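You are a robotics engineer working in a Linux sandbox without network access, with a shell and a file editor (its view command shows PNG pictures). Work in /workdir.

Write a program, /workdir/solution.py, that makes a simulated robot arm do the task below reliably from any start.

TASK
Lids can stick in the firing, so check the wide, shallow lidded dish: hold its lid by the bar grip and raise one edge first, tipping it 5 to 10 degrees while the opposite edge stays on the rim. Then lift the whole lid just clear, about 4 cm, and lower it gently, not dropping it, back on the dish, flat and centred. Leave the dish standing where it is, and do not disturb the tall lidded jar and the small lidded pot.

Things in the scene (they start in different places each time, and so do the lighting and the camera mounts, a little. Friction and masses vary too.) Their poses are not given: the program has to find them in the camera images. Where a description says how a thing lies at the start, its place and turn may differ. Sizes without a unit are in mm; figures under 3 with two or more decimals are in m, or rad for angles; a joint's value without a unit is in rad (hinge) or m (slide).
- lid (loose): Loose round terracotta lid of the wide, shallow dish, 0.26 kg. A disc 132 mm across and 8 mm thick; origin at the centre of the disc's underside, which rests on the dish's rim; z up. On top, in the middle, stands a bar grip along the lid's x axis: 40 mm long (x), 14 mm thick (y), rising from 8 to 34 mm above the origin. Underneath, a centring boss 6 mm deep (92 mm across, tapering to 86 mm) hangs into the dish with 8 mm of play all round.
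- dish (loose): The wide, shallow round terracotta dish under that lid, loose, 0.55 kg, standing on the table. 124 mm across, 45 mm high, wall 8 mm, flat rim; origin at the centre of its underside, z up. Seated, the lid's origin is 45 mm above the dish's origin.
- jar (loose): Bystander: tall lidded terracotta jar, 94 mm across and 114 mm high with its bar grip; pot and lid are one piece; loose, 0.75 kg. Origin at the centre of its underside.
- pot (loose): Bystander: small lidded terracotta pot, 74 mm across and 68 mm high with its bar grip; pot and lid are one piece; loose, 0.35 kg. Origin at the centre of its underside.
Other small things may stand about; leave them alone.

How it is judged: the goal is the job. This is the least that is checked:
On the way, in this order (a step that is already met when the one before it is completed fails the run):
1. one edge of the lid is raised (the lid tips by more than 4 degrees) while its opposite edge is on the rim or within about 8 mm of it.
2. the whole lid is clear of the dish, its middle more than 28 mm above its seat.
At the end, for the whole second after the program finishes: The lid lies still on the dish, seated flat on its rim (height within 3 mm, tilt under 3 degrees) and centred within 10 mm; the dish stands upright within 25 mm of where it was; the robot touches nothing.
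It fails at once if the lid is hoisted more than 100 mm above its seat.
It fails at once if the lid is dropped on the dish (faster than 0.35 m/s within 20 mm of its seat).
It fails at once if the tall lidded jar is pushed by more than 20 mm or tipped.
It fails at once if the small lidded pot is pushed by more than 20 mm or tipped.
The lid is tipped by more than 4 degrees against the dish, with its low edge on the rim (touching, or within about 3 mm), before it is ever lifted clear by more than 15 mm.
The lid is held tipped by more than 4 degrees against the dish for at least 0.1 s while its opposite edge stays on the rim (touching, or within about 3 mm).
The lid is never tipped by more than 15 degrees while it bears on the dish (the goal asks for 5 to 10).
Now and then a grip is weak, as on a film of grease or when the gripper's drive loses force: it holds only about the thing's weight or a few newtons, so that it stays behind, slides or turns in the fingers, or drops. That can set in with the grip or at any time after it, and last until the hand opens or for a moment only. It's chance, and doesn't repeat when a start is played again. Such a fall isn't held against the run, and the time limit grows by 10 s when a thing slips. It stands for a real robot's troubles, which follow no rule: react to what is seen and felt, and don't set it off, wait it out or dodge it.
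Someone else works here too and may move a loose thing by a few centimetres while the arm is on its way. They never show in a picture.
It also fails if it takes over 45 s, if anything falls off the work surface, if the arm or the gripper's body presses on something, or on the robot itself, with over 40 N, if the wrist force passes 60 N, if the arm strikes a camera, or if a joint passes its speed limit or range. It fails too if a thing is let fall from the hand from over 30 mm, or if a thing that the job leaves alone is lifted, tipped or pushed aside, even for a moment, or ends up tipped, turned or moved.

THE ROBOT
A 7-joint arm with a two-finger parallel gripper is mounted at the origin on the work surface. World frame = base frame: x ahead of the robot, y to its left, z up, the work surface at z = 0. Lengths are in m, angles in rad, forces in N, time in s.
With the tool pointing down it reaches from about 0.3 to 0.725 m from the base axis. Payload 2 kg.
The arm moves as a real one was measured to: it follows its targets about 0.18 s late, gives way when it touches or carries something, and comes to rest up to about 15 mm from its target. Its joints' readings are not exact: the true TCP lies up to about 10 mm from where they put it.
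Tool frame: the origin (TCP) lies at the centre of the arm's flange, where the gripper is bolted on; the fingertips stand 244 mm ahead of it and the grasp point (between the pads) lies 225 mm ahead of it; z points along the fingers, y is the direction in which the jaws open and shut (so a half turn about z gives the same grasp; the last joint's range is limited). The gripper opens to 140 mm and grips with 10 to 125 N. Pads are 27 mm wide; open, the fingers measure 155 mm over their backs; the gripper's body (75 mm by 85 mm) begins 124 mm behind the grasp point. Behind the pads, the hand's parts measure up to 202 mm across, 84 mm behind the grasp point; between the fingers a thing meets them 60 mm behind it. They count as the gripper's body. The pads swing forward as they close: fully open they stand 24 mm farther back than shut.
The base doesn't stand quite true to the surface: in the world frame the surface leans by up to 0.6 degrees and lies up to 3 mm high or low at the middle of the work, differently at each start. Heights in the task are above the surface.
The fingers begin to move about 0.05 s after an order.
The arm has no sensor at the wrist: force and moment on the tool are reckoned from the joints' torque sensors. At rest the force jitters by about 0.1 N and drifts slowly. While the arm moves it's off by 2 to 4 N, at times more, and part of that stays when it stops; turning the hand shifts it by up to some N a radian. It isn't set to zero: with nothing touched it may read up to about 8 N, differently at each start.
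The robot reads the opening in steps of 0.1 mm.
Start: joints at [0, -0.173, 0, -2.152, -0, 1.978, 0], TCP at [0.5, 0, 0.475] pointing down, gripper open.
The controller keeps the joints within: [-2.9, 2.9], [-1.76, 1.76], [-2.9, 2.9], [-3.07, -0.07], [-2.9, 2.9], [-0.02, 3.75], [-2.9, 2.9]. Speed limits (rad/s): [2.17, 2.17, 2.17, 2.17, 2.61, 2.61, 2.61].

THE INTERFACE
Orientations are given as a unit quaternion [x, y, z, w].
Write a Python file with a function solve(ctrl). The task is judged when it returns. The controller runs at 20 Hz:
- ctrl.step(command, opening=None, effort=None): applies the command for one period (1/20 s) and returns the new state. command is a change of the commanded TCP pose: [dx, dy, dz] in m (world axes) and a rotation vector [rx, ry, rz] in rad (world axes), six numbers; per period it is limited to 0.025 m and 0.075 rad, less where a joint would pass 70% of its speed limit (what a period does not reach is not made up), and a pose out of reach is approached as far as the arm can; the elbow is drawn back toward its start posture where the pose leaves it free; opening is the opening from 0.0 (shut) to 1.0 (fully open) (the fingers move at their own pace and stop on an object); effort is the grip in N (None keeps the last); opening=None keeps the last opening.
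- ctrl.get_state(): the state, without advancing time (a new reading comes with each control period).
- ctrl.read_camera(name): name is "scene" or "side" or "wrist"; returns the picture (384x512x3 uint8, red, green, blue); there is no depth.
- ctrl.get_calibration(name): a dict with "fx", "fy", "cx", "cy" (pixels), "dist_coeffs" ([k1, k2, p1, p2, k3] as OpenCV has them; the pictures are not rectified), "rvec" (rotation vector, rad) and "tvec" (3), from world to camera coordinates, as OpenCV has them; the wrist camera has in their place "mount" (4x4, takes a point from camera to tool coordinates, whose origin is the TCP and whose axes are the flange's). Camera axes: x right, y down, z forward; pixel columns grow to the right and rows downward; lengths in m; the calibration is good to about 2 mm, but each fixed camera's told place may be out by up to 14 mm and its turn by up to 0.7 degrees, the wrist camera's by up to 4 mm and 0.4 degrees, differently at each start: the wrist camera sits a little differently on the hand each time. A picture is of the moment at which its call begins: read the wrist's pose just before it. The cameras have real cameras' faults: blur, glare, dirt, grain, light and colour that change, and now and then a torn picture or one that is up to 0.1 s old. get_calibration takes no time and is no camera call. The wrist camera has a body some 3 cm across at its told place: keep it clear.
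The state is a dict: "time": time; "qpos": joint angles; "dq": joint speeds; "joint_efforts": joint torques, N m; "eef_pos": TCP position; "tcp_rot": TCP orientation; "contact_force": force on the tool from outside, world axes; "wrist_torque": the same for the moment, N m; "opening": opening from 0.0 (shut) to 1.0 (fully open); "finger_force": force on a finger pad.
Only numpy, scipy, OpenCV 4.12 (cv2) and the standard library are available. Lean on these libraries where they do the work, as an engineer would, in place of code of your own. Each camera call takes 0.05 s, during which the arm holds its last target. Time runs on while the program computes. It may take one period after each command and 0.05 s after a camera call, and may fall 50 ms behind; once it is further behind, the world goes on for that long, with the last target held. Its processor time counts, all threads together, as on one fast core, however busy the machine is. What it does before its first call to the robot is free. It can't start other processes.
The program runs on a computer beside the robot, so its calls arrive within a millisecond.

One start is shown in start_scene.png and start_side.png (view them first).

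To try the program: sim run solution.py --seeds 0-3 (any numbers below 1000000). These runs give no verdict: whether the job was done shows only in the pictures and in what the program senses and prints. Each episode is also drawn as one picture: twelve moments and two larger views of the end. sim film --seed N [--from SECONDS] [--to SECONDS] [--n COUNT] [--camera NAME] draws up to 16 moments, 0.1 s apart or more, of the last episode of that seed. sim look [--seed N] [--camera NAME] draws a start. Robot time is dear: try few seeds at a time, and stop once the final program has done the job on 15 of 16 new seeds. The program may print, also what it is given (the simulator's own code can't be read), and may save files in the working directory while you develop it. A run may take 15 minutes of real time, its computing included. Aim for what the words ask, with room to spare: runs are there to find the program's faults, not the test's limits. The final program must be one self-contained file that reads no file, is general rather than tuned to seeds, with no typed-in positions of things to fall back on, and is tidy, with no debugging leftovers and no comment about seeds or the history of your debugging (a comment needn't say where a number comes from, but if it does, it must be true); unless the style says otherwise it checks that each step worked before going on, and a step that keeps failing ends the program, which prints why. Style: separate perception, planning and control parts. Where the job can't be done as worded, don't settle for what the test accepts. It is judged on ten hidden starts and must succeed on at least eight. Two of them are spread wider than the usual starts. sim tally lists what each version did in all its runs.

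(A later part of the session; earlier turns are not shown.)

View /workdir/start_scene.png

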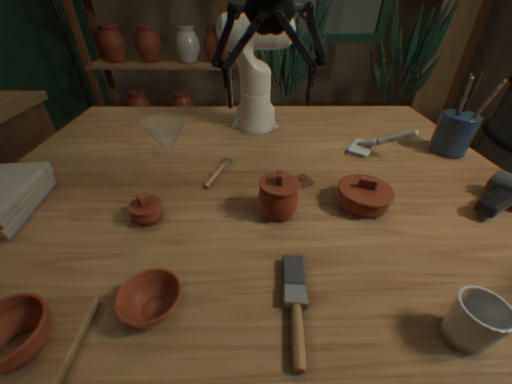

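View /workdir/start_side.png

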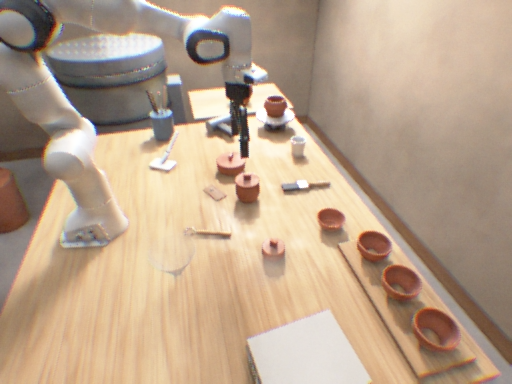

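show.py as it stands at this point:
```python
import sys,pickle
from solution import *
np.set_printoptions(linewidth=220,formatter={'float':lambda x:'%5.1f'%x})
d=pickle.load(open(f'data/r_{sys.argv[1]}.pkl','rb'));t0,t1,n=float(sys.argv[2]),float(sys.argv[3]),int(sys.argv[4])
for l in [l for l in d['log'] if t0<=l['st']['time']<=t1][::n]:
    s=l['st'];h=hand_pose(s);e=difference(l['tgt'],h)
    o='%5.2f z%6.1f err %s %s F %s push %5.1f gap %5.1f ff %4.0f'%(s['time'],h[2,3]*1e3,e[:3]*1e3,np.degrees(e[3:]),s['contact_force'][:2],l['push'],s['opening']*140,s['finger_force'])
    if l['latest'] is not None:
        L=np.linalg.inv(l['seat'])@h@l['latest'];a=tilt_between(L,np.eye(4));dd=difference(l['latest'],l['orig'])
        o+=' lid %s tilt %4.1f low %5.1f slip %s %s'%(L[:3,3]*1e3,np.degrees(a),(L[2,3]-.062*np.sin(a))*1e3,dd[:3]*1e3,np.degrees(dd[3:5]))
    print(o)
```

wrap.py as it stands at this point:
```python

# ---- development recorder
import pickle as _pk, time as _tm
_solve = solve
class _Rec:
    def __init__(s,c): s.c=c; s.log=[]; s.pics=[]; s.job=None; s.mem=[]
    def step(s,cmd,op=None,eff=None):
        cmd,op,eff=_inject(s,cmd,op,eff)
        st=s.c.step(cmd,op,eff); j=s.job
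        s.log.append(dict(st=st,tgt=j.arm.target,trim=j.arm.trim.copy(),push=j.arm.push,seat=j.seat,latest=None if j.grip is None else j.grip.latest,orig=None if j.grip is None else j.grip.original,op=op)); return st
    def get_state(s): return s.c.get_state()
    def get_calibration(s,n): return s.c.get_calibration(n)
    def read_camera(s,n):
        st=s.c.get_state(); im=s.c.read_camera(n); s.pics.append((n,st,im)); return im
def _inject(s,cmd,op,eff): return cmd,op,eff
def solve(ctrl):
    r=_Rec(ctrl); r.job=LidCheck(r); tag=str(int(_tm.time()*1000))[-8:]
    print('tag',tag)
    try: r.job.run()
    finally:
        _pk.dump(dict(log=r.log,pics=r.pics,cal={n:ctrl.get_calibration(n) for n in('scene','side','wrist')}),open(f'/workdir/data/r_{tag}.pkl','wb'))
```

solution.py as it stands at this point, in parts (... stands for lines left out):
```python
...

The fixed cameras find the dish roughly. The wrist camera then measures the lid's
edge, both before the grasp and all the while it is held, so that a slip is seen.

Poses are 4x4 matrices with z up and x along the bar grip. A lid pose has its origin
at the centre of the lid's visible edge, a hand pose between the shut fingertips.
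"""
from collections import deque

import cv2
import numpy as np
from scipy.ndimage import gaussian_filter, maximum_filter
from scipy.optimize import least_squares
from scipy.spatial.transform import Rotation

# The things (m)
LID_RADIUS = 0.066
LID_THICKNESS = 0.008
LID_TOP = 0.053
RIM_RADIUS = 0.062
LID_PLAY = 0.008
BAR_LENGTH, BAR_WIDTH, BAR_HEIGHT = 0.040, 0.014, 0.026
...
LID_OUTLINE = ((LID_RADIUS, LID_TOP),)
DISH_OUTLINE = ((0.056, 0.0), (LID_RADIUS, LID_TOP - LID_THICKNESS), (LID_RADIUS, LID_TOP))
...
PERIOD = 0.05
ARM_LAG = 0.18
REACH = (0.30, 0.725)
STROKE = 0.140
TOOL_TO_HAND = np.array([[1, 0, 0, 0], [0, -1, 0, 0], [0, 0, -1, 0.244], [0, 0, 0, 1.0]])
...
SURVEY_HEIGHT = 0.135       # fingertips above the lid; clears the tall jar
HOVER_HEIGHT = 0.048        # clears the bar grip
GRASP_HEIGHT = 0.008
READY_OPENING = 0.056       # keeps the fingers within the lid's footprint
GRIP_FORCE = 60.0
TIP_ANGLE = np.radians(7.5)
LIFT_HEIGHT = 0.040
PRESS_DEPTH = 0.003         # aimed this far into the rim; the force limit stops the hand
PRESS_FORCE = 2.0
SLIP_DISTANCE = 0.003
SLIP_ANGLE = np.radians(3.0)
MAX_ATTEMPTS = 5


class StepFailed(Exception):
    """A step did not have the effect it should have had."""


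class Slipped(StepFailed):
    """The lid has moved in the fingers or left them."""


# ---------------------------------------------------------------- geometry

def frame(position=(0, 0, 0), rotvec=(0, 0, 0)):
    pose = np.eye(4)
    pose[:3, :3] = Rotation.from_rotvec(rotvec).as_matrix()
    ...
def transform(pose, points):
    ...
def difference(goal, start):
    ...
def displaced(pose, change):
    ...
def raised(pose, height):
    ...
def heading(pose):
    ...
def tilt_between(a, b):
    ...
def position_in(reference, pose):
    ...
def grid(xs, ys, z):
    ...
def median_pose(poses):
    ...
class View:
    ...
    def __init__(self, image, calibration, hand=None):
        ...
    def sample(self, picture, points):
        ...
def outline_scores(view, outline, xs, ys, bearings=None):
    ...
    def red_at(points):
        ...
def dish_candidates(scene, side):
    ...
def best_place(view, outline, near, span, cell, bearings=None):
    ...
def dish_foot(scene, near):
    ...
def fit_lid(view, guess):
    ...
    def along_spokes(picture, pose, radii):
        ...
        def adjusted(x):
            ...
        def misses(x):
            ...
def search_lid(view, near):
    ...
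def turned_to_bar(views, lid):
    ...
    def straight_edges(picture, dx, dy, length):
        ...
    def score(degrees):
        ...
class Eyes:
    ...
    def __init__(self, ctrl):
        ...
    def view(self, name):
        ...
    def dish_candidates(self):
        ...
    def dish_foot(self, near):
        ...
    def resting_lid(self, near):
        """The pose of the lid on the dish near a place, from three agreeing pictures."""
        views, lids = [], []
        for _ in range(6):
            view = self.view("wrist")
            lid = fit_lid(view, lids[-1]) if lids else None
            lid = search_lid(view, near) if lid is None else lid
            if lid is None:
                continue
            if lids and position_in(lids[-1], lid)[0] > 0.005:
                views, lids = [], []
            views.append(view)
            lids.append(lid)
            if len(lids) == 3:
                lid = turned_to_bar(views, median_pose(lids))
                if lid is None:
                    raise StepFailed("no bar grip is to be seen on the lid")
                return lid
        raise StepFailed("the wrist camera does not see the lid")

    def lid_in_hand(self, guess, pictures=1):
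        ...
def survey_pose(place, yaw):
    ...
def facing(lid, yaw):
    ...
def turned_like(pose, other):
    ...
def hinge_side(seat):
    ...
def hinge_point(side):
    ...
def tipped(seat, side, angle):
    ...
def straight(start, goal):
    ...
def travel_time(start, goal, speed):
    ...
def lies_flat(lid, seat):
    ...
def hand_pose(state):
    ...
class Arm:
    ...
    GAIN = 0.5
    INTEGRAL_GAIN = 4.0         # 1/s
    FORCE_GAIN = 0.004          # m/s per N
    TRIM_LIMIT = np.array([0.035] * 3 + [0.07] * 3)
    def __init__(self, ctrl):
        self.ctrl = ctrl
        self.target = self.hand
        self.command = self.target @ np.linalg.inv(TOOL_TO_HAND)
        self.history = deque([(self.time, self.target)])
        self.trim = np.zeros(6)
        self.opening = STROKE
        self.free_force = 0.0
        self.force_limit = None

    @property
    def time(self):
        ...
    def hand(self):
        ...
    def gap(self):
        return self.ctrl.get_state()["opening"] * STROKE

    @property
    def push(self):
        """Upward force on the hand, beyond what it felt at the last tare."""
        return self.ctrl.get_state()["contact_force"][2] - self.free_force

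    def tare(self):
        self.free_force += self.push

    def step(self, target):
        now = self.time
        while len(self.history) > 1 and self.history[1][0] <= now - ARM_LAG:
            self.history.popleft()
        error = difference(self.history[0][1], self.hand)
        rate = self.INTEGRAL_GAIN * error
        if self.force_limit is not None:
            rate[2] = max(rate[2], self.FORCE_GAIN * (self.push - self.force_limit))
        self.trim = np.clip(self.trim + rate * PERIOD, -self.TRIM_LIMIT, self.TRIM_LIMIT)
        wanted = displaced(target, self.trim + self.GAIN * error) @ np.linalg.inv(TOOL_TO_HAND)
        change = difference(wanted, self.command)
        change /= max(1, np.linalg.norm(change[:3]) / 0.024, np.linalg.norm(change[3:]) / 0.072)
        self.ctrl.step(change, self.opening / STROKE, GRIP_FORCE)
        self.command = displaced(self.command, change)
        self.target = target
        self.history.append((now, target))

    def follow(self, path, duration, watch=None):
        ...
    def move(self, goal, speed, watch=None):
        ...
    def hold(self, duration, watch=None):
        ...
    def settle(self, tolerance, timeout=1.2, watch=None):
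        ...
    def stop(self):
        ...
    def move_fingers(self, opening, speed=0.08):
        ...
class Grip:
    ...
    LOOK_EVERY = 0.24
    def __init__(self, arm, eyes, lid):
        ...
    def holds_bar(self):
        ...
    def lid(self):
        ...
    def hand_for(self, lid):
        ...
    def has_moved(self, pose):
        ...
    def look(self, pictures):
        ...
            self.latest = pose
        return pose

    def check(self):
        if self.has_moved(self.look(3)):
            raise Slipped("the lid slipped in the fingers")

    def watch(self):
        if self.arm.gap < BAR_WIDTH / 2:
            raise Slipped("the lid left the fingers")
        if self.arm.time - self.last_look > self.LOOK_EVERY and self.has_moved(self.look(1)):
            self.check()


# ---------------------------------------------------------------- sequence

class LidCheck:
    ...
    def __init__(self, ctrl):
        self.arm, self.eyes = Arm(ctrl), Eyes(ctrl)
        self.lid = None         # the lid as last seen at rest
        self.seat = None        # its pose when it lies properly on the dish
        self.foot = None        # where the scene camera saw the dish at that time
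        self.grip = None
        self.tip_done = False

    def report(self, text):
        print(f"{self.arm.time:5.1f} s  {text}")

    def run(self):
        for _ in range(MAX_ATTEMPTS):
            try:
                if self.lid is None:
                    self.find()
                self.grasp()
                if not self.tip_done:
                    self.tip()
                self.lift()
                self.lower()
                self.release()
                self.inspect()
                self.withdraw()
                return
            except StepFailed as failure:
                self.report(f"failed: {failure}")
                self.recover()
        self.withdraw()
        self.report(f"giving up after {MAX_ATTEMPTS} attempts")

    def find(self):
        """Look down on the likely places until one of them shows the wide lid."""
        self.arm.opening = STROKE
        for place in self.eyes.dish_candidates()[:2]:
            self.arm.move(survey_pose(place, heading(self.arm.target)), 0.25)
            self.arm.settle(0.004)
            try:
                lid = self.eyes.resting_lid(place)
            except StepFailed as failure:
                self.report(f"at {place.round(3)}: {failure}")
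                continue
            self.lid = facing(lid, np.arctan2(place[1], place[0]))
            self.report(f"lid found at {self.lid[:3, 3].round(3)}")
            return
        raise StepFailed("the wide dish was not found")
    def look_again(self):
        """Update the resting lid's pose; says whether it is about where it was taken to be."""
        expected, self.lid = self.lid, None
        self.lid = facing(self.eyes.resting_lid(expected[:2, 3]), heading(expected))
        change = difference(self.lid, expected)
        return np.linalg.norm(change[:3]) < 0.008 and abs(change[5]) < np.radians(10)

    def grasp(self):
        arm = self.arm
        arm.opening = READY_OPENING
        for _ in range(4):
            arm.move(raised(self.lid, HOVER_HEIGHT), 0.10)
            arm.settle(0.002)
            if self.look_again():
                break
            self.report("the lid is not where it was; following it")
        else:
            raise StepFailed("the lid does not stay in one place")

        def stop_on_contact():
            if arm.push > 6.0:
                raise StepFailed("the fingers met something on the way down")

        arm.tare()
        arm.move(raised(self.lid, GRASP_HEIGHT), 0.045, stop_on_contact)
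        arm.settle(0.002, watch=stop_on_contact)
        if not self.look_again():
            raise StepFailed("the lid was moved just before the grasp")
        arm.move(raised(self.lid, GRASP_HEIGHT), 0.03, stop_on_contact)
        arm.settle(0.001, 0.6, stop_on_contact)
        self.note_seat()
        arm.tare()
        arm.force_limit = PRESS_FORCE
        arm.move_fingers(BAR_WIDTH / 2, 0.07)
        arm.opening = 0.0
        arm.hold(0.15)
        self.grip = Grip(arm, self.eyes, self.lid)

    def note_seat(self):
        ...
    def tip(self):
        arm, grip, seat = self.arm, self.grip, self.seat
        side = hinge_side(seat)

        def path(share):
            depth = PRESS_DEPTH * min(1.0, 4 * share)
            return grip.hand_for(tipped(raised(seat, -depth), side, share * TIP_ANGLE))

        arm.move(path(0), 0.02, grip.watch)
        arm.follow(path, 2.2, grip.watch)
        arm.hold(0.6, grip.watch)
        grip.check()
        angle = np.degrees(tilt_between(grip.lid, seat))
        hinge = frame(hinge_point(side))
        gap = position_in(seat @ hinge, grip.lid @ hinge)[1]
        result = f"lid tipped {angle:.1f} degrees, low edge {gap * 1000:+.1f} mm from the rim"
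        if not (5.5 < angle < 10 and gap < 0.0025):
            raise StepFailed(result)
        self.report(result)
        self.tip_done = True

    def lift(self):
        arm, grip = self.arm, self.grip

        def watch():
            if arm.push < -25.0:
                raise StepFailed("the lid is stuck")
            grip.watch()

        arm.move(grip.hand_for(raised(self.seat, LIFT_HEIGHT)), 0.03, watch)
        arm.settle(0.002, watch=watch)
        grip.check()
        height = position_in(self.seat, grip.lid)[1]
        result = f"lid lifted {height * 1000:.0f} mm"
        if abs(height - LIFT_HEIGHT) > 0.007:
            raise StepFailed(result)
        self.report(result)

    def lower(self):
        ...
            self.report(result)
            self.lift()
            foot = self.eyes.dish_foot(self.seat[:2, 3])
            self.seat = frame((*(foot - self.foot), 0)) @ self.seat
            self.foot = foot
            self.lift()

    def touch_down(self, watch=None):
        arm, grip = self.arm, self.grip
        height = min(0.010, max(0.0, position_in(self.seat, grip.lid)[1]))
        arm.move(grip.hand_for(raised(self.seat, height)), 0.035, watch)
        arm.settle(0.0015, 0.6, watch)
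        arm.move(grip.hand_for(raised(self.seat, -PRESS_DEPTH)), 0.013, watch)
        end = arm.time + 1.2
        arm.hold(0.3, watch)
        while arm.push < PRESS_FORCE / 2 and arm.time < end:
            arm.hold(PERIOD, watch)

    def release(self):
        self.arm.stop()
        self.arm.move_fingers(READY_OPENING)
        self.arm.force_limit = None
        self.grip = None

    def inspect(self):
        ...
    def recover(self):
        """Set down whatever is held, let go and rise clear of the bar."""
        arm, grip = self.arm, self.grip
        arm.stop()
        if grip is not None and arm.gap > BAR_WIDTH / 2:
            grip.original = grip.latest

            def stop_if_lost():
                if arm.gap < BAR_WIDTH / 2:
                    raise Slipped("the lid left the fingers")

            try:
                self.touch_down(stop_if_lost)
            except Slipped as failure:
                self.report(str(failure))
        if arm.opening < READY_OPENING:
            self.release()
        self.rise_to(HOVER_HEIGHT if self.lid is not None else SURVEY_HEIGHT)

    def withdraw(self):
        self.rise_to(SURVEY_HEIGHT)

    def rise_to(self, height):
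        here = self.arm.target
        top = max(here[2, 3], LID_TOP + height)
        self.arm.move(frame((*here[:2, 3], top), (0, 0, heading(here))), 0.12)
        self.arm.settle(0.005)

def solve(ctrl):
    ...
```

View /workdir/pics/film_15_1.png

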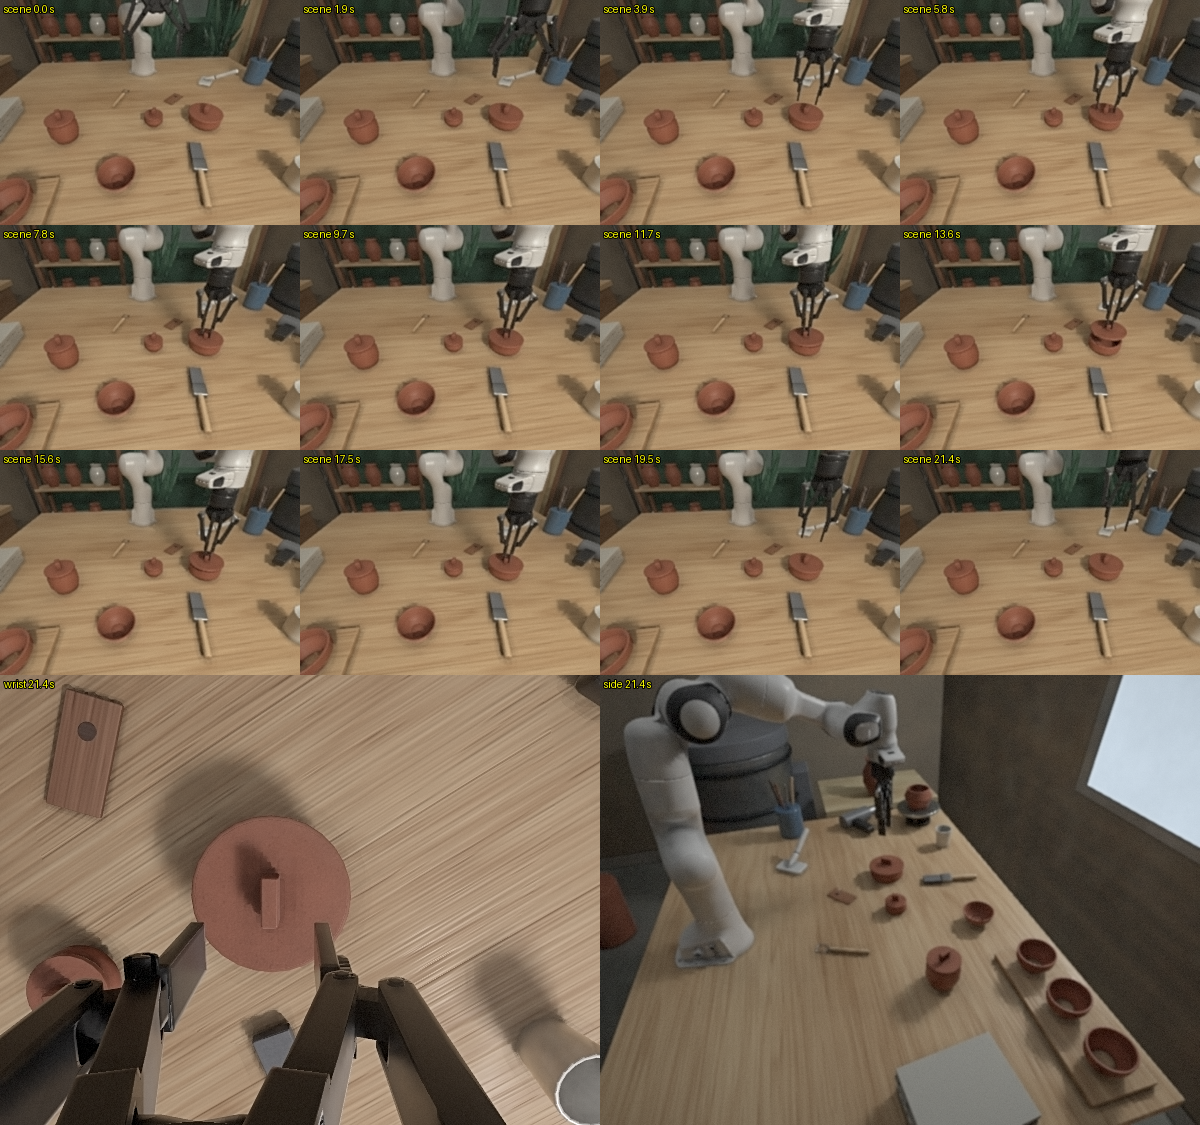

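```bash
cd /workdir; python3 - <<'E'
s=open('solution.py').read()
s=s.replace("""        arm.move(grip.hand_for(raised(self.seat, LIFT_HEIGHT)), 0.03, watch)
""","""        # Turning the hand makes it sway, so the lid is levelled only once its boss is out.
        if position_in(self.seat, grip.lid)[1] < LIFT_HEIGHT / 2:
            arm.move(displaced(arm.target, np.array([0, 0, LIFT_HEIGHT / 2, 0, 0, 0])), 0.02, watch)
        arm.move(grip.hand_for(raised(self.seat, LIFT_HEIGHT)), 0.015, watch)
""")
open('solution.py','w').write(s)
E
sed -i "s/tag=str(int(_tm.time()\*1000))\[-8:\]/tag=str(int(_tm.time()*1e6))[-10:]/" wrap.py
cat > extra.py <<'E'
_lift=LidCheck.lift
def lift(self):
    global LID_RADIUS
    _lift(self)
    print('foot shift',(self.eyes.dish_foot(self.seat[:2,3])-self.foot)*1e3)
    back=self.arm.target
    self.arm.move(back@frame((0.04,0,0)),0.05);self.arm.settle(0.001)
    print('aside at',self.arm.time);self.eyes.view('wrist');self.eyes.view('wrist')
    self.arm.move(back,0.05);self.arm.settle(0.001)
LidCheck.lift=lift
E
cat solution.py wrap.py extra.py > dev.py; sim run dev.py --seeds 3,5,7
```

View /workdir/pics/part_0_1.png

```text
seed 3: ran (28.49 s, 0.34 s of it while the program computed)
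  peaks (forces smoothed over 0.04 s; joint_speed as a share of its limit): {'wrist_N': 3.67, 'joint_speed': 0.45}
  printed:
    tag 3999643709
      2.9 s  lid found at [0.562 0.326 0.057]
     13.3 s  lid tipped 7.4 degrees, low edge +0.2 mm from the rim
     16.4 s  lid lifted 40 mm
    foot shift [0. 2.]
    aside at 18.875
     25.6 s  lid back 0.2 mm off centre, -0.1 mm high, tilted 0.2 degrees
seed 5: ran (27.55 s, 0.4 s of it while the program computed)
  peaks (forces smoothed over 0.04 s; joint_speed as a share of its limit): {'wrist_N': 4.81, 'joint_speed': 0.24}
  printed:
    tag 3999506717
      2.8 s  lid found at [ 0.438 -0.275  0.05 ]
     11.7 s  lid tipped 7.1 degrees, low edge +0.7 mm from the rim
     14.9 s  lid lifted 39 mm
    foot shift [2. 0.]
    aside at 17.375
     24.6 s  lid back 1.1 mm off centre, -0.1 mm high, tilted 0.1 degrees
seed 7: ran (26.9 s, 0.35 s of it while the program computed)
  peaks (forces smoothed over 0.04 s; joint_speed as a share of its limit): {'wrist_N': 4.56, 'joint_speed': 0.39}
  printed:
    tag 3999580281
      2.4 s  lid found at [ 0.583 -0.191  0.057]
     11.1 s  lid tipped 7.2 degrees, low edge -1.0 mm from the rim
     14.3 s  lid lifted 40 mm
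    foot shift [-2.  0.]
    aside at 16.7333
     24.1 s  lid back 1.0 mm off centre, -0.0 mm high, tilted 0.1 degrees
seed 3 drawn, picture: /workdir/pics/film_18_3.png
seed 5 drawn, picture: /workdir/pics/film_18_5.png
seed 7 drawn, picture: /workdir/pics/film_18_7.png
3 run
```

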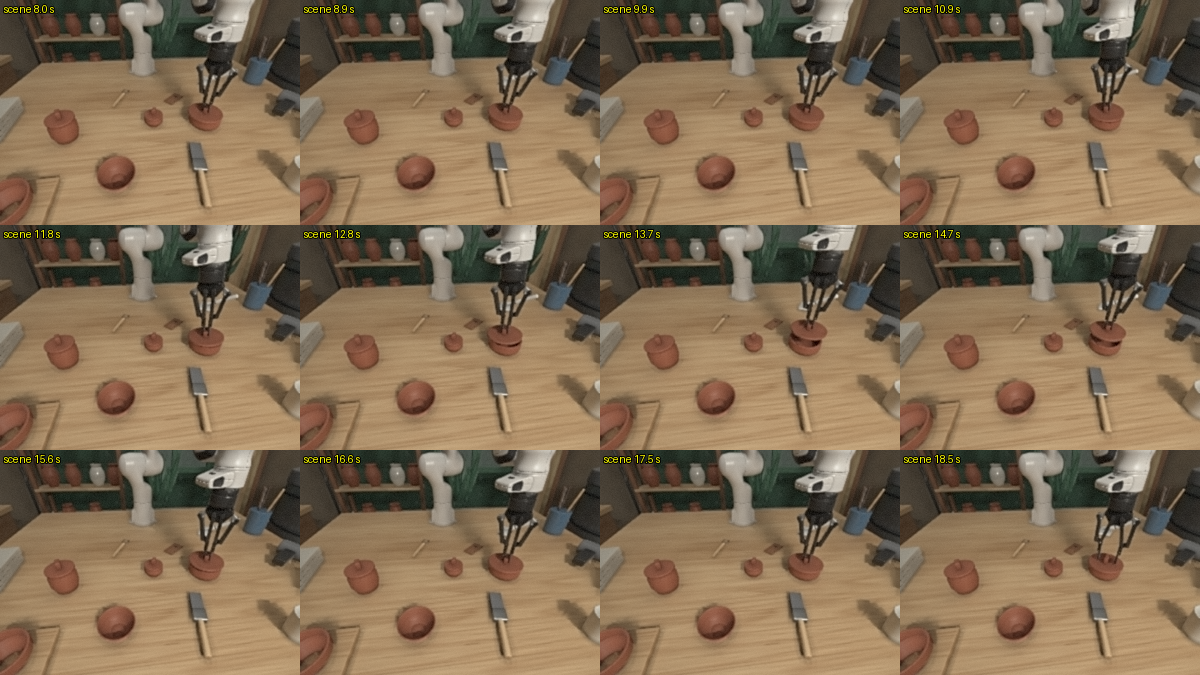

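```bash
cd /workdir; cat > t7.py <<'E'
import pickle
from solution import *
row=[]
for tag,t in(('3999643709',18.875),('3999506717',17.375),('3999580281',16.7333)):
    d=pickle.load(open(f'data/r_{tag}.pkl','rb'))
    n,st,im=[p for p in d['pics'] if p[0]=='wrist' and p[1]['time']>=t-0.001][0]
    v=View(im,d['cal']['wrist'],hand_pose(st));seat=d['log'][-1]['seat']
    g=np.arange(-.08,.08,.0003)
    w=np.nan_to_num(v.sample(v.image,transform(seat,grid(g,g,-0.006))))
    w=np.clip(w*(170/np.percentile(w,80)),0,255).astype('u1').copy()
    for r in(.062,.054):
      for a in np.arange(0,6.28,.1):cv2.circle(w,(int((.08+r*np.cos(a))/.0003),int((.08+r*np.sin(a))/.0003)),1,(0,255,0),-1)
    row.append(w)
cv2.imwrite('m0.png',np.hstack(row)[...,::-1])
E
python3 t7.py; python3 show.py 3999643709 10 17 4;  python3 show.py 3999506717 8.5 15 4
```

View /workdir/m0.png

```text
10.03 z  64.5 err [ -0.1   0.1  -0.1] [  0.1  -0.0   0.0] F [ -1.5  -0.4] push   3.1 gap  10.8 ff   61 lid [ -0.2   0.4   0.0] tilt  0.2 low  -0.3 slip [  0.0   0.0   0.0] [  0.0   0.0]
10.28 z  64.5 err [  0.3   0.3   0.0] [  0.1  -0.1   0.0] F [ -1.5  -0.8] push   2.6 gap  10.8 ff   61 lid [ -0.2   0.4  -0.0] tilt  0.1 low  -0.1 slip [ -0.0  -0.0   0.0] [ -0.0  -0.1]
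10.53 z  64.5 err [  0.2   0.2  -0.2] [  0.2  -0.5   0.0] F [ -2.3  -0.7] push   3.1 gap  10.8 ff   61 lid [ -0.2   0.4  -0.1] tilt  0.2 low  -0.2 slip [ -0.1  -0.0  -0.0] [ -0.1   0.1]
10.78 z  64.5 err [ -0.0   0.1  -0.5] [  0.5  -1.0  -0.0] F [ -2.7  -1.5] push   2.4 gap  10.8 ff   61 lid [ -0.2   0.3   0.0] tilt  0.1 low  -0.1 slip [ -0.1   0.0  -0.0] [ -0.2  -0.0]
10.97 z  65.0 err [ -1.8  -1.5  -1.3] [  0.5  -1.3  -0.1] F [ -2.2  -1.0] push   3.5 gap  10.8 ff   61 lid [  0.7  -1.7   0.4] tilt  0.9 low  -0.5 slip [ -0.1   0.0  -0.0] [ -0.2  -0.0]
11.22 z  67.0 err [ -1.7  -2.0  -2.0] [  0.1  -0.8  -0.2] F [ -2.2  -2.3] push   3.7 gap  10.8 ff   61 lid [  1.2  -1.6   2.3] tilt  2.1 low   0.1 slip [ -0.1   0.1  -0.1] [  0.3  -0.1]
11.47 z  68.9 err [ -1.4  -2.3  -2.5] [ -0.2  -0.6  -0.4] F [ -2.0  -0.6] push   1.4 gap  10.8 ff   61 lid [  1.6  -1.2   4.3] tilt  3.6 low   0.4 slip [ -0.1   0.1  -0.0] [  0.4  -0.1]
11.72 z  70.3 err [ -1.2  -2.6  -2.7] [ -0.3  -0.6  -0.5] F [ -1.6  -0.7] push   2.3 gap  10.8 ff   61 lid [  2.0  -0.8   5.7] tilt  5.0 low   0.3 slip [ -0.1   0.1  -0.1] [  0.3  -0.1]
11.97 z  71.6 err [ -0.9  -2.6  -3.2] [ -0.5  -0.3  -0.4] F [  1.1  -0.2] push   1.9 gap  10.8 ff   61 lid [  2.1  -0.4   7.0] tilt  6.4 low   0.1 slip [ -0.1   0.1  -0.1] [  0.0  -0.1]
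12.18 z  72.4 err [ -0.8  -2.4  -3.3] [ -0.4  -0.2  -0.2] F [  1.6   0.7] push   2.2 gap  10.8 ff   61 lid [  2.0  -0.1   7.9] tilt  7.2 low   0.1 slip [ -0.1   0.1  -0.1] [  0.0  -0.1]
12.43 z  72.7 err [  0.3  -1.7  -3.3] [ -0.2   0.0  -0.0] F [  0.2  -0.6] push   2.8 gap  10.8 ff   61 lid [  1.6   1.2   8.2] tilt  7.5 low   0.1 slip [ -0.0   0.0  -0.1] [  0.0  -0.0]
12.68 z  72.6 err [  1.0  -0.5  -3.1] [ -0.1  -0.0   0.0] F [  0.4   1.5] push   0.9 gap  10.8 ff   61 lid [  0.7   2.3   8.1] tilt  7.6 low  -0.1 slip [ -0.0   0.1  -0.1] [ -0.1  -0.1]
12.93 z  72.6 err [  1.0  -0.5  -3.1] [ -0.1   0.0   0.0] F [ -0.3   1.5] push   1.0 gap  10.8 ff   61 lid [  0.8   2.2   8.1] tilt  7.5 low   0.0 slip [ -0.0   0.0  -0.1] [  0.1  -0.0]
13.32 z  72.6 err [  1.0  -0.4  -3.1] [ -0.1   0.0   0.0] F [ -0.6   2.0] push   1.1 gap  10.8 ff   61 lid [  0.7   2.2   8.1] tilt  7.4 low   0.1 slip [ -0.0   0.0  -0.0] [  0.1   0.0]
13.53 z  72.6 err [  0.9  -0.4  -1.8] [ -0.1   0.0   0.0] F [ -0.6   2.1] push   1.3 gap  10.8 ff   61 lid [  0.7   2.2   8.2] tilt  7.4 low   0.1 slip [ -0.0   0.0  -0.0] [  0.1   0.0]
13.78 z  72.7 err [  0.9  -0.4   2.3] [ -0.1   0.0   0.0] F [ -1.6   1.8] push   0.6 gap  10.8 ff   61 lid [  0.6   2.1   8.3] tilt  7.4 low   0.3 slip [ -0.0   0.0   0.0] [  0.2  -0.0]
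14.03 z  73.4 err [ -0.1   1.2   7.2] [  0.0   0.1   0.1] F [ -0.8   1.0] push  -1.7 gap  10.8 ff   60 lid [ -1.1   1.8   9.0] tilt  7.5 low   0.9 slip [ -0.0   0.0   0.0] [  0.1   0.0]
14.28 z  79.6 err [  0.6   3.3   6.3] [  0.2   0.1   0.1] F [ -0.8  -0.4] push  -3.4 gap  10.8 ff   60 lid [ -3.0   2.8  15.2] tilt  7.5 low   7.1 slip [ -0.0  -0.1  -0.0] [  0.0   0.1]
14.53 z  88.6 err [  1.9   2.5   0.1] [  0.1   0.2   0.0] F [ -1.6   0.7] push  -1.2 gap  10.8 ff   60 lid [ -1.9   3.5  24.3] tilt  7.7 low  16.0 slip [ -0.0  -0.0   0.1] [ -0.1   0.2]
14.72 z  89.9 err [  2.3   2.5  -0.4] [  0.2   0.2   0.0] F [ -2.7   0.7] push  -2.5 gap  10.8 ff   60 lid [ -1.7   3.9  25.6] tilt  7.7 low  17.4 slip [ -0.0  -0.0   0.1] [ -0.1   0.2]
14.97 z  91.9 err [  2.9   3.2  -0.4] [  0.1   0.8   0.0] F [ -2.2   0.1] push  -2.0 gap  10.8 ff   60 lid [ -2.2   4.4  27.7] tilt  7.3 low  19.8 slip [ -0.0  -0.1   0.1] [ -0.1   0.1]
15.22 z  97.1 err [  2.2   3.9  -1.8] [  0.2   1.5   0.1] F [ -0.3  -0.5] push  -0.2 gap  10.8 ff   60 lid [ -3.1   3.6  32.7] tilt  6.1 low  26.1 slip [ -0.0  -0.1   0.0] [ -0.1   0.2]
15.47 z  98.3 err [  0.8   1.3   1.2] [  0.1   1.4   0.8] F [  0.4  -0.2] push  -3.3 gap  10.8 ff   60 lid [ -1.1   1.3  33.9] tilt  3.9 low  29.6 slip [ -0.0  -0.1   0.1] [ -0.1   0.0]
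15.72 z 101.3 err [ -1.2   1.1   1.0] [  0.2   0.6   0.4] F [  1.8  -1.1] push  -1.6 gap  10.8 ff   60 lid [ -1.5  -0.7  36.8] tilt  1.7 low  35.0 slip [ -0.0  -0.0  -0.0] [ -0.2  -0.2]
15.93 z 104.6 err [ -1.9   1.1  -0.2] [  0.1   0.4   0.2] F [  0.2  -0.8] push   0.3 gap  10.8 ff   60 lid [ -1.8  -1.5  40.0] tilt  0.5 low  39.4 slip [ -0.0  -0.0  -0.0] [ -0.2  -0.2]
16.18 z 104.7 err [ -1.7  -0.2  -0.2] [  0.1  -0.0   0.1] F [ -0.5  -1.3] push  -1.5 gap  10.8 ff   60 lid [ -0.4  -1.7  40.1] tilt  0.1 low  40.0 slip [ -0.0  -0.1   0.0] [ -0.1  -0.2]
16.73 z 104.1 err [ -1.7   0.5   0.4] [  0.1  -0.1   0.0] F [ -1.2  -1.1] push  -0.8 gap  10.8 ff   60 lid [ -0.2  -1.5  39.7] tilt  0.1 low  39.6 slip [ -0.0  -0.1   0.1] [ -0.1  -0.0]
16.93 z 104.1 err [ -2.6   4.4   0.4] [  0.0  -0.2  -0.2] F [ -0.5   0.5] push  -0.9 gap  10.8 ff   60 lid [  2.3  -1.0  39.7] tilt  0.1 low  39.6 slip [ -0.0  -0.1   0.1] [ -0.1  -0.0]
 8.53 z  58.6 err [ -1.0  -0.2  -0.0] [ -0.1   0.1   0.1] F [  1.2  -4.3] push  -1.2 gap  11.1 ff   60 lid [  0.1   1.9   0.2] tilt  0.4 low  -0.2 slip [  0.0   0.0   0.0] [  0.0   0.0]
 8.78 z  58.6 err [ -0.4  -1.9  -0.2] [ -0.4  -0.0   0.0] F [  1.1  -4.0] push  -0.9 gap  11.1 ff   60 lid [ -0.0   2.1   0.2] tilt  0.3 low  -0.1 slip [  0.0   0.0   0.0] [ -0.1   0.0]
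 9.03 z  58.6 err [ -0.4  -1.9  -0.2] [ -0.4   0.1   0.1] F [  0.7  -4.0] push  -0.3 gap  11.1 ff   60 lid [ -0.1   2.0   0.2] tilt  0.2 low   0.0 slip [ -0.0   0.0  -0.0] [ -0.2  -0.0]
 9.22 z  58.7 err [ -0.3  -1.7  -0.6] [ -0.6   0.1   0.1] F [  1.9  -2.4] push   1.2 gap  11.1 ff   60 lid [ -0.1   1.9   0.2] tilt  0.2 low   0.0 slip [ -0.0   0.0  -0.0] [ -0.2  -0.0]
 9.47 z  59.4 err [ -0.3  -1.5  -1.8] [ -0.7   0.2   0.1] F [  1.3  -2.2] push   2.5 gap  11.1 ff   60 lid [ -0.0   2.0   1.0] tilt  0.6 low   0.3 slip [  0.0   0.1   0.0] [  0.3   0.1]
 9.72 z  60.5 err [ -0.4  -1.0  -2.1] [ -0.7   0.2   0.1] F [  2.2  -0.6] push   2.5 gap  11.1 ff   60 lid [  0.1   1.8   2.2] tilt  1.6 low   0.4 slip [  0.0   0.2   0.1] [  0.4   0.0]
 9.97 z  62.0 err [  0.1   0.8  -2.2] [ -0.6   0.2   0.1] F [  2.7  -1.4] push   1.3 gap  11.1 ff   60 lid [  0.1   0.2   3.6] tilt  2.8 low   0.6 slip [  0.0   0.2   0.1] [  0.6   0.1]
10.22 z  63.6 err [  0.0   1.1  -2.7] [ -0.2   0.1   0.0] F [  2.5  -1.5] push   1.7 gap  11.1 ff   60 lid [  0.3   0.1   5.2] tilt  4.3 low   0.6 slip [  0.0   0.2   0.2] [  0.5   0.1]
10.43 z  64.6 err [ -0.1   1.2  -2.5] [ -0.3   0.1   0.0] F [  1.3  -1.0] push   1.8 gap  11.1 ff   60 lid [  0.4   0.3   6.3] tilt  5.3 low   0.6 slip [  0.0   0.2   0.2] [  0.5   0.1]
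10.68 z  65.7 err [ -0.1   1.1  -2.6] [ -0.2   0.1   0.1] F [  2.2  -2.0] push   2.6 gap  11.1 ff   60 lid [  0.5   0.6   7.3] tilt  6.2 low   0.6 slip [  0.1   0.2   0.2] [  0.6   0.1]
10.93 z  66.4 err [ -0.2   1.0  -2.9] [ -0.0   0.1   0.1] F [  1.1  -2.6] push   3.0 gap  11.1 ff   60 lid [  0.5   0.8   8.0] tilt  6.9 low   0.5 slip [  0.1   0.2   0.2] [  0.5   0.1]
11.18 z  66.7 err [ -0.2   0.9  -3.1] [  0.1   0.1   0.1] F [  2.3  -3.0] push   1.6 gap  11.1 ff   60 lid [  0.5   1.0   8.4] tilt  7.1 low   0.7 slip [  0.0   0.2   0.3] [  0.5   0.1]
11.43 z  66.7 err [ -0.2   0.9  -3.1] [  0.1   0.1   0.1] F [  2.5  -3.1] push   1.7 gap  11.1 ff   60 lid [  0.5   0.9   8.3] tilt  7.0 low   0.7 slip [  0.0   0.2   0.2] [  0.6   0.0]
11.78 z  66.6 err [ -0.2   0.9  -3.1] [  0.1   0.1   0.1] F [  2.4  -3.2] push   1.7 gap  11.1 ff   60 lid [  0.5   1.0   8.3] tilt  7.1 low   0.7 slip [  0.0   0.2   0.3] [  0.5   0.1]
11.97 z  66.7 err [ -0.2   0.9  -1.9] [  0.1   0.1   0.1] F [  2.4  -3.2] push   1.7 gap  11.1 ff   60 lid [  0.5   1.0   8.4] tilt  7.1 low   0.7 slip [  0.0   0.2   0.3] [  0.5   0.1]
12.22 z  66.9 err [ -0.2   0.4   2.2] [  0.1   0.1   0.0] F [  3.0  -2.5] push  -0.7 gap  11.1 ff   60 lid [  0.3   1.4   8.6] tilt  7.1 low   1.0 slip [  0.0   0.2   0.3] [  0.5   0.1]
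12.47 z  67.4 err [  1.0  -0.8   7.3] [  0.1  -0.1  -0.0] F [  2.2  -2.0] push  -3.7 gap  11.1 ff   60 lid [ -1.2   2.2   9.0] tilt  7.3 low   1.1 slip [  0.0   0.1   0.2] [  0.2   0.1]
12.72 z  74.3 err [  3.5  -0.7   5.7] [  0.2  -0.2   0.1] F [  1.1  -2.0] push  -2.9 gap  11.1 ff   60 lid [ -3.5   1.3  16.0] tilt  7.5 low   7.9 slip [ -0.0   0.1   0.2] [  0.2   0.1]
12.97 z  82.5 err [  3.3   0.1   0.3] [  0.5   0.0   0.2] F [  2.4  -2.4] push  -2.7 gap  11.1 ff   60 lid [ -3.1   0.6  24.2] tilt  7.6 low  16.1 slip [  0.0   0.1   0.3] [  0.4   0.2]
13.18 z  83.3 err [  3.8  -0.2   0.3] [  0.5  -0.1   0.2] F [  1.1  -3.6] push  -3.9 gap  11.1 ff   60 lid [ -3.6   0.7  25.0] tilt  7.6 low  16.8 slip [  0.0   0.1   0.3] [  0.4   0.2]
13.43 z  84.5 err [  2.7  -1.7   1.1] [  1.0  -0.2   0.4] F [  0.5  -3.9] push  -4.1 gap  11.1 ff   60 lid [ -2.9   2.1  26.2] tilt  7.2 low  18.4 slip [ -0.0   0.1   0.2] [  0.3   0.0]
13.68 z  88.7 err [ -0.8  -4.8   0.6] [  1.2  -0.3   0.2] F [  1.2  -3.0] push  -2.9 gap  11.1 ff   60 lid [ -0.2   5.6  30.3] tilt  5.7 low  24.2 slip [  0.0   0.1   0.1] [  0.1   0.1]
13.93 z  92.8 err [  1.8   0.9   0.7] [  1.2  -0.3   0.2] F [  0.6  -2.8] push  -1.7 gap  11.1 ff   60 lid [ -1.5  -0.9  34.5] tilt  3.4 low  30.9 slip [  0.0   0.1   0.2] [  0.3   0.1]
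14.18 z  96.9 err [  1.1  -0.4  -0.6] [  0.5  -0.1   0.0] F [  0.8  -1.9] push  -3.1 gap  11.1 ff   60 lid [ -1.1   0.2  38.5] tilt  1.4 low  36.9 slip [  0.0   0.0  -0.0] [  0.1  -0.1]
14.38 z  99.4 err [  0.1  -1.7  -1.0] [  0.3  -0.1  -0.1] F [  0.7  -2.6] push  -3.2 gap  11.1 ff   60 lid [ -0.5   1.7  40.9] tilt  0.3 low  40.6 slip [  0.0   0.0  -0.0] [  0.1  -0.1]
14.62 z  99.0 err [  0.7   0.8  -0.6] [ -0.1  -0.0  -0.1] F [  1.0  -2.0] push  -3.0 gap  11.1 ff   60 lid [ -0.5  -0.9  40.6] tilt  0.1 low  40.5 slip [ -0.0   0.1  -0.0] [  0.1  -0.0]
```

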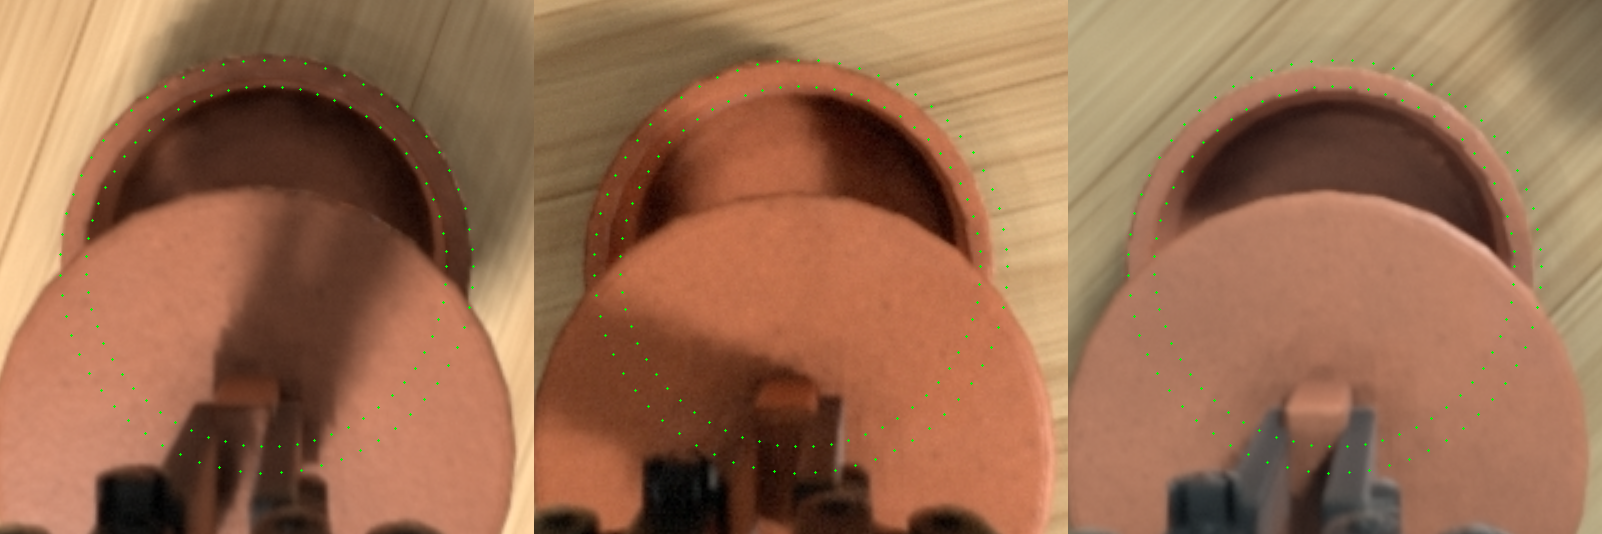

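```bash
cd /workdir; python3 - <<'E'
s=open('solution.py').read()
def rep(a,b):
    global s
    assert s.count(a)==1,a
    s=s.replace(a,b)
rep("""PRESS_FORCE = 2.0
""","""PRESS_FORCE = 2.0
BUMP_FORCE = 7.0            # a descent stops at this force
""")
rep("""MAX_ATTEMPTS = 5
""","""MAX_ATTEMPTS = 5
LATEST_REPEAT = 28.0        # s; after this there is no time to repeat a lift that was done
""")
rep("""class Slipped(StepFailed):
    \"\"\"The lid has moved in the fingers or left them.\"\"\"
""","""class Bumped(StepFailed):
    \"\"\"The hand has met something on its way down.\"\"\"
""")
s=s.replace("raise Slipped(","raise StepFailed(")
rep("        self.force_limit = None\n\n    @property","        self.pressing = False\n\n    @property")
rep("""        if self.force_limit is not None:
            rate[2] = max(rate[2], self.FORCE_GAIN * (self.push - self.force_limit))
""","""        if self.pressing:
            # The force reading is rough, so more is allowed while the hand is above the rim.
            allowed = np.interp(-error[2] - PRESS_DEPTH, (0, 0.002), (PRESS_FORCE, 3 * PRESS_FORCE))
            rate[2] = max(rate[2], self.FORCE_GAIN * (self.push - allowed))
""")
rep("""    def tare(self):
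        self.free_force += self.push
""","""    def tare(self):
        readings = []
        self.hold(0.2, lambda: readings.append(self.push))
        self.free_force += np.mean(readings)

    def guard(self):
        if self.push > BUMP_FORCE:
            self.stop()
            raise Bumped("the hand met something on its way down")
""")
rep("""        def stop_on_contact():
            if arm.push > 6.0:
                raise StepFailed("the fingers met something on the way down")

""","")
s=s.replace("stop_on_contact","arm.guard")
rep("arm.force_limit = PRESS_FORCE","arm.pressing = True")
rep("self.arm.force_limit = None","self.arm.pressing = False")
rep("""    def watch(self):
        if self.arm.gap < BAR_WIDTH / 2:
            raise StepFailed("the lid left the fingers")
""","""    def feel(self):
        if self.arm.gap < BAR_WIDTH / 2:
            raise StepFailed("the lid left the fingers")

    def watch(self):
        self.feel()
""")
a=s.index("    def touch_down(");b=s.index("    def release(")
s=s[:a]+'''    def touch_down(self, watch):
        """Lower the held lid, flat and centred and slowly at the last, until it bears."""
        arm, grip = self.arm, self.grip

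        def guarded():
            watch()
            arm.guard()

        with suppress(Bumped):
            height = np.clip(position_in(self.seat, grip.lid)[1], 0.0, 0.010)
            arm.move(grip.hand_for(raised(self.seat, height)), 0.035, guarded)
            arm.settle(0.0015, 0.6, guarded)
            arm.move(grip.hand_for(raised(self.seat, -PRESS_DEPTH)), 0.013, guarded)
            end = arm.time + 1.2
            arm.hold(0.3, guarded)
            while arm.push < PRESS_FORCE / 2 and arm.time < end:
                arm.hold(PERIOD, guarded)

'''+s[b:]
a=s.index("        if grip is not None and arm.gap");b=s.index("        if arm.opening < READY_OPENING")
s=s[:a]+'''        if grip is not None:
            grip.original = grip.latest
            try:
                grip.feel()
                self.touch_down(grip.feel)
            except StepFailed as failure:
                self.report(str(failure))
'''+s[b:]
rep("from collections import deque\n","from collections import deque\nfrom contextlib import suppress\n")
rep("""        self.tip_done = False

""","""        self.tip_done = False
        self.lift_done = False

""")
rep("""            raise StepFailed(result)
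        self.report(result)

    def lower""","""            raise StepFailed(result)
        self.report(result)
        self.lift_done = True

    def lower""")
a=s.index("    def run(");b=s.index("    def find(")
s=s[:a]+'''    def run(self):
        for _ in range(MAX_ATTEMPTS):
            try:
                self.attempt()
                self.report("done")
                break
            except StepFailed as failure:
                self.report(f"failed: {failure}")
                self.recover()
        else:
            self.report(f"giving up after {MAX_ATTEMPTS} attempts")
        self.rise_to(SURVEY_HEIGHT)

    def attempt(self):
        if self.lid is None:
            self.find()
        if self.lift_done and self.arm.time > LATEST_REPEAT:
            with suppress(StepFailed):
                self.inspect()
                self.report("no time to repeat the lowering; the lid is left as it lies")
                return
        self.grasp()
        if not self.tip_done:
            self.tip()
        self.lift()
        self.lower()
        self.release()
        self.inspect()

'''+s[b:]
rep("""    def withdraw(self):
        self.rise_to(SURVEY_HEIGHT)

""","")
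rep("""        expected, self.lid = self.lid, None
        self.lid = facing(self.eyes.resting_lid(expected[:2, 3]), heading(expected))
""","""        expected = self.lid
        try:
            self.lid = facing(self.eyes.resting_lid(expected[:2, 3]), heading(expected))
        except StepFailed:
            self.lid = None
            raise
""")
rep("""            with suppress(StepFailed):
                self.inspect()
                self.report("no time to repeat the lowering; the lid is left as it lies")
                return
""","""            self.look_again()
            if lies_flat(self.lid, self.seat) and position_in(self.seat, self.lid)[0] < LID_PLAY:
                self.report("the lid lies on its seat, and there is no time to lower it anew")
                return
""")
open('solution.py','w').write(s)
E
cat solution.py wrap.py > dev.py; sim run dev.py --seeds 20-27
```

```text
seed 20: ran (22.57 s, 0.42 s of it while the program computed)
  peaks (forces smoothed over 0.04 s; joint_speed as a share of its limit): {'wrist_N': 3.78, 'joint_speed': 0.46}
  printed:
    tag 4087975613
      2.1 s  lid found at [ 0.604 -0.11   0.058]
     12.2 s  lid tipped 7.1 degrees, low edge -0.7 mm from the rim
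     15.3 s  lid lifted 40 mm
     19.7 s  lid back 0.3 mm off centre, +0.0 mm high, tilted 0.2 degrees
     19.7 s  done
seed 21: ran (22.2 s, 0.35 s of it while the program computed)
  peaks (forces smoothed over 0.04 s; joint_speed as a share of its limit): {'wrist_N': 3.95, 'joint_speed': 0.32}
  printed:
    tag 4088057124
      2.5 s  lid found at [ 0.573 -0.179  0.06 ]
     11.8 s  lid tipped 6.9 degrees, low edge +1.0 mm from the rim
     15.0 s  lid lifted 40 mm
     19.4 s  lid back 0.6 mm off centre, -0.1 mm high, tilted 0.2 degrees
     19.4 s  done
seed 22: ran (22.02 s, 0.37 s of it while the program computed)
  peaks (forces smoothed over 0.04 s; joint_speed as a share of its limit): {'wrist_N': 3.72, 'joint_speed': 0.26}
  printed:
    tag 4087997513
      2.6 s  lid found at [ 0.558 -0.213  0.052]
     12.2 s  lid tipped 7.6 degrees, low edge +0.4 mm from the rim
     15.3 s  lid lifted 40 mm
     19.1 s  lid back 0.5 mm off centre, +0.1 mm high, tilted 0.0 degrees
     19.1 s  done
seed 23: ran (22.18 s, 0.48 s of it while the program computed)
  peaks (forces smoothed over 0.04 s; joint_speed as a share of its limit): {'wrist_N': 4.84, 'joint_speed': 0.52}
  printed:
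    tag 4087908062
      2.1 s  lid found at [ 0.688 -0.004  0.062]
     11.3 s  lid tipped 7.4 degrees, low edge -2.3 mm from the rim
     14.5 s  lid lifted 41 mm
     19.3 s  lid back 2.0 mm off centre, +0.2 mm high, tilted 0.2 degrees
     19.3 s  done
seed 24: ran (23.42 s, 0.42 s of it while the program computed)
  peaks (forces smoothed over 0.04 s; joint_speed as a share of its limit): {'wrist_N': 6.5, 'joint_speed': 0.43}
  printed:
    tag 4118730365
      2.0 s  lid found at [ 0.604 -0.02   0.055]
      4.4 s  the lid is not where it was; following it
     13.1 s  lid tipped 7.2 degrees, low edge -0.7 mm from the rim
     16.2 s  lid lifted 40 mm
     20.6 s  lid back 0.1 mm off centre, +0.1 mm high, tilted 0.2 degrees
     20.6 s  done
seed 25: ran (22.95 s, 0.35 s of it while the program computed)
  peaks (forces smoothed over 0.04 s; joint_speed as a share of its limit): {'wrist_N': 6.35, 'joint_speed': 0.43}
  printed:
    tag 4118572606
      2.9 s  lid found at [ 0.531 -0.326  0.055]
     12.5 s  lid tipped 7.0 degrees, low edge -0.9 mm from the rim
     15.7 s  lid lifted 40 mm
     20.1 s  lid back 1.0 mm off centre, +0.2 mm high, tilted 0.1 degrees
     20.1 s  done
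seed 26: ran (22.52 s, 0.42 s of it while the program computed)
  peaks (forces smoothed over 0.04 s; joint_speed as a share of its limit): {'wrist_N': 4.39, 'joint_speed': 0.36}
  printed:
    tag 4118903136
      2.9 s  lid found at [0.49  0.327 0.053]
     12.0 s  lid tipped 7.2 degrees, low edge -0.8 mm from the rim
     15.1 s  lid lifted 39 mm
     19.6 s  lid back 0.1 mm off centre, -0.0 mm high, tilted 0.3 degrees
     19.6 s  done
seed 27: ran (22.0 s, 0.4 s of it while the program computed)
  peaks (forces smoothed over 0.04 s; joint_speed as a share of its limit): {'wrist_N': 5.89, 'joint_speed': 0.33}
  printed:
    tag 4119476915
      1.9 s  lid found at [0.55  0.013 0.057]
     12.1 s  lid tipped 7.4 degrees, low edge -0.6 mm from the rim
     15.2 s  lid lifted 40 mm
     19.1 s  lid back 0.2 mm off centre, -0.0 mm high, tilted 0.1 degrees
     19.1 s  done
seed 20 drawn, picture: /workdir/pics/film_26_20.png
seed 21 drawn, picture: /workdir/pics/film_26_21.png
seed 22 drawn, picture: /workdir/pics/film_26_22.png
seed 23 drawn, picture: /workdir/pics/film_26_23.png
seed 24 drawn, picture: /workdir/pics/film_26_24.png
seed 25 drawn, picture: /workdir/pics/film_26_25.png
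seed 26 drawn, picture: /workdir/pics/film_26_26.png
seed 27 drawn, picture: /workdir/pics/film_26_27.png
8 run
```

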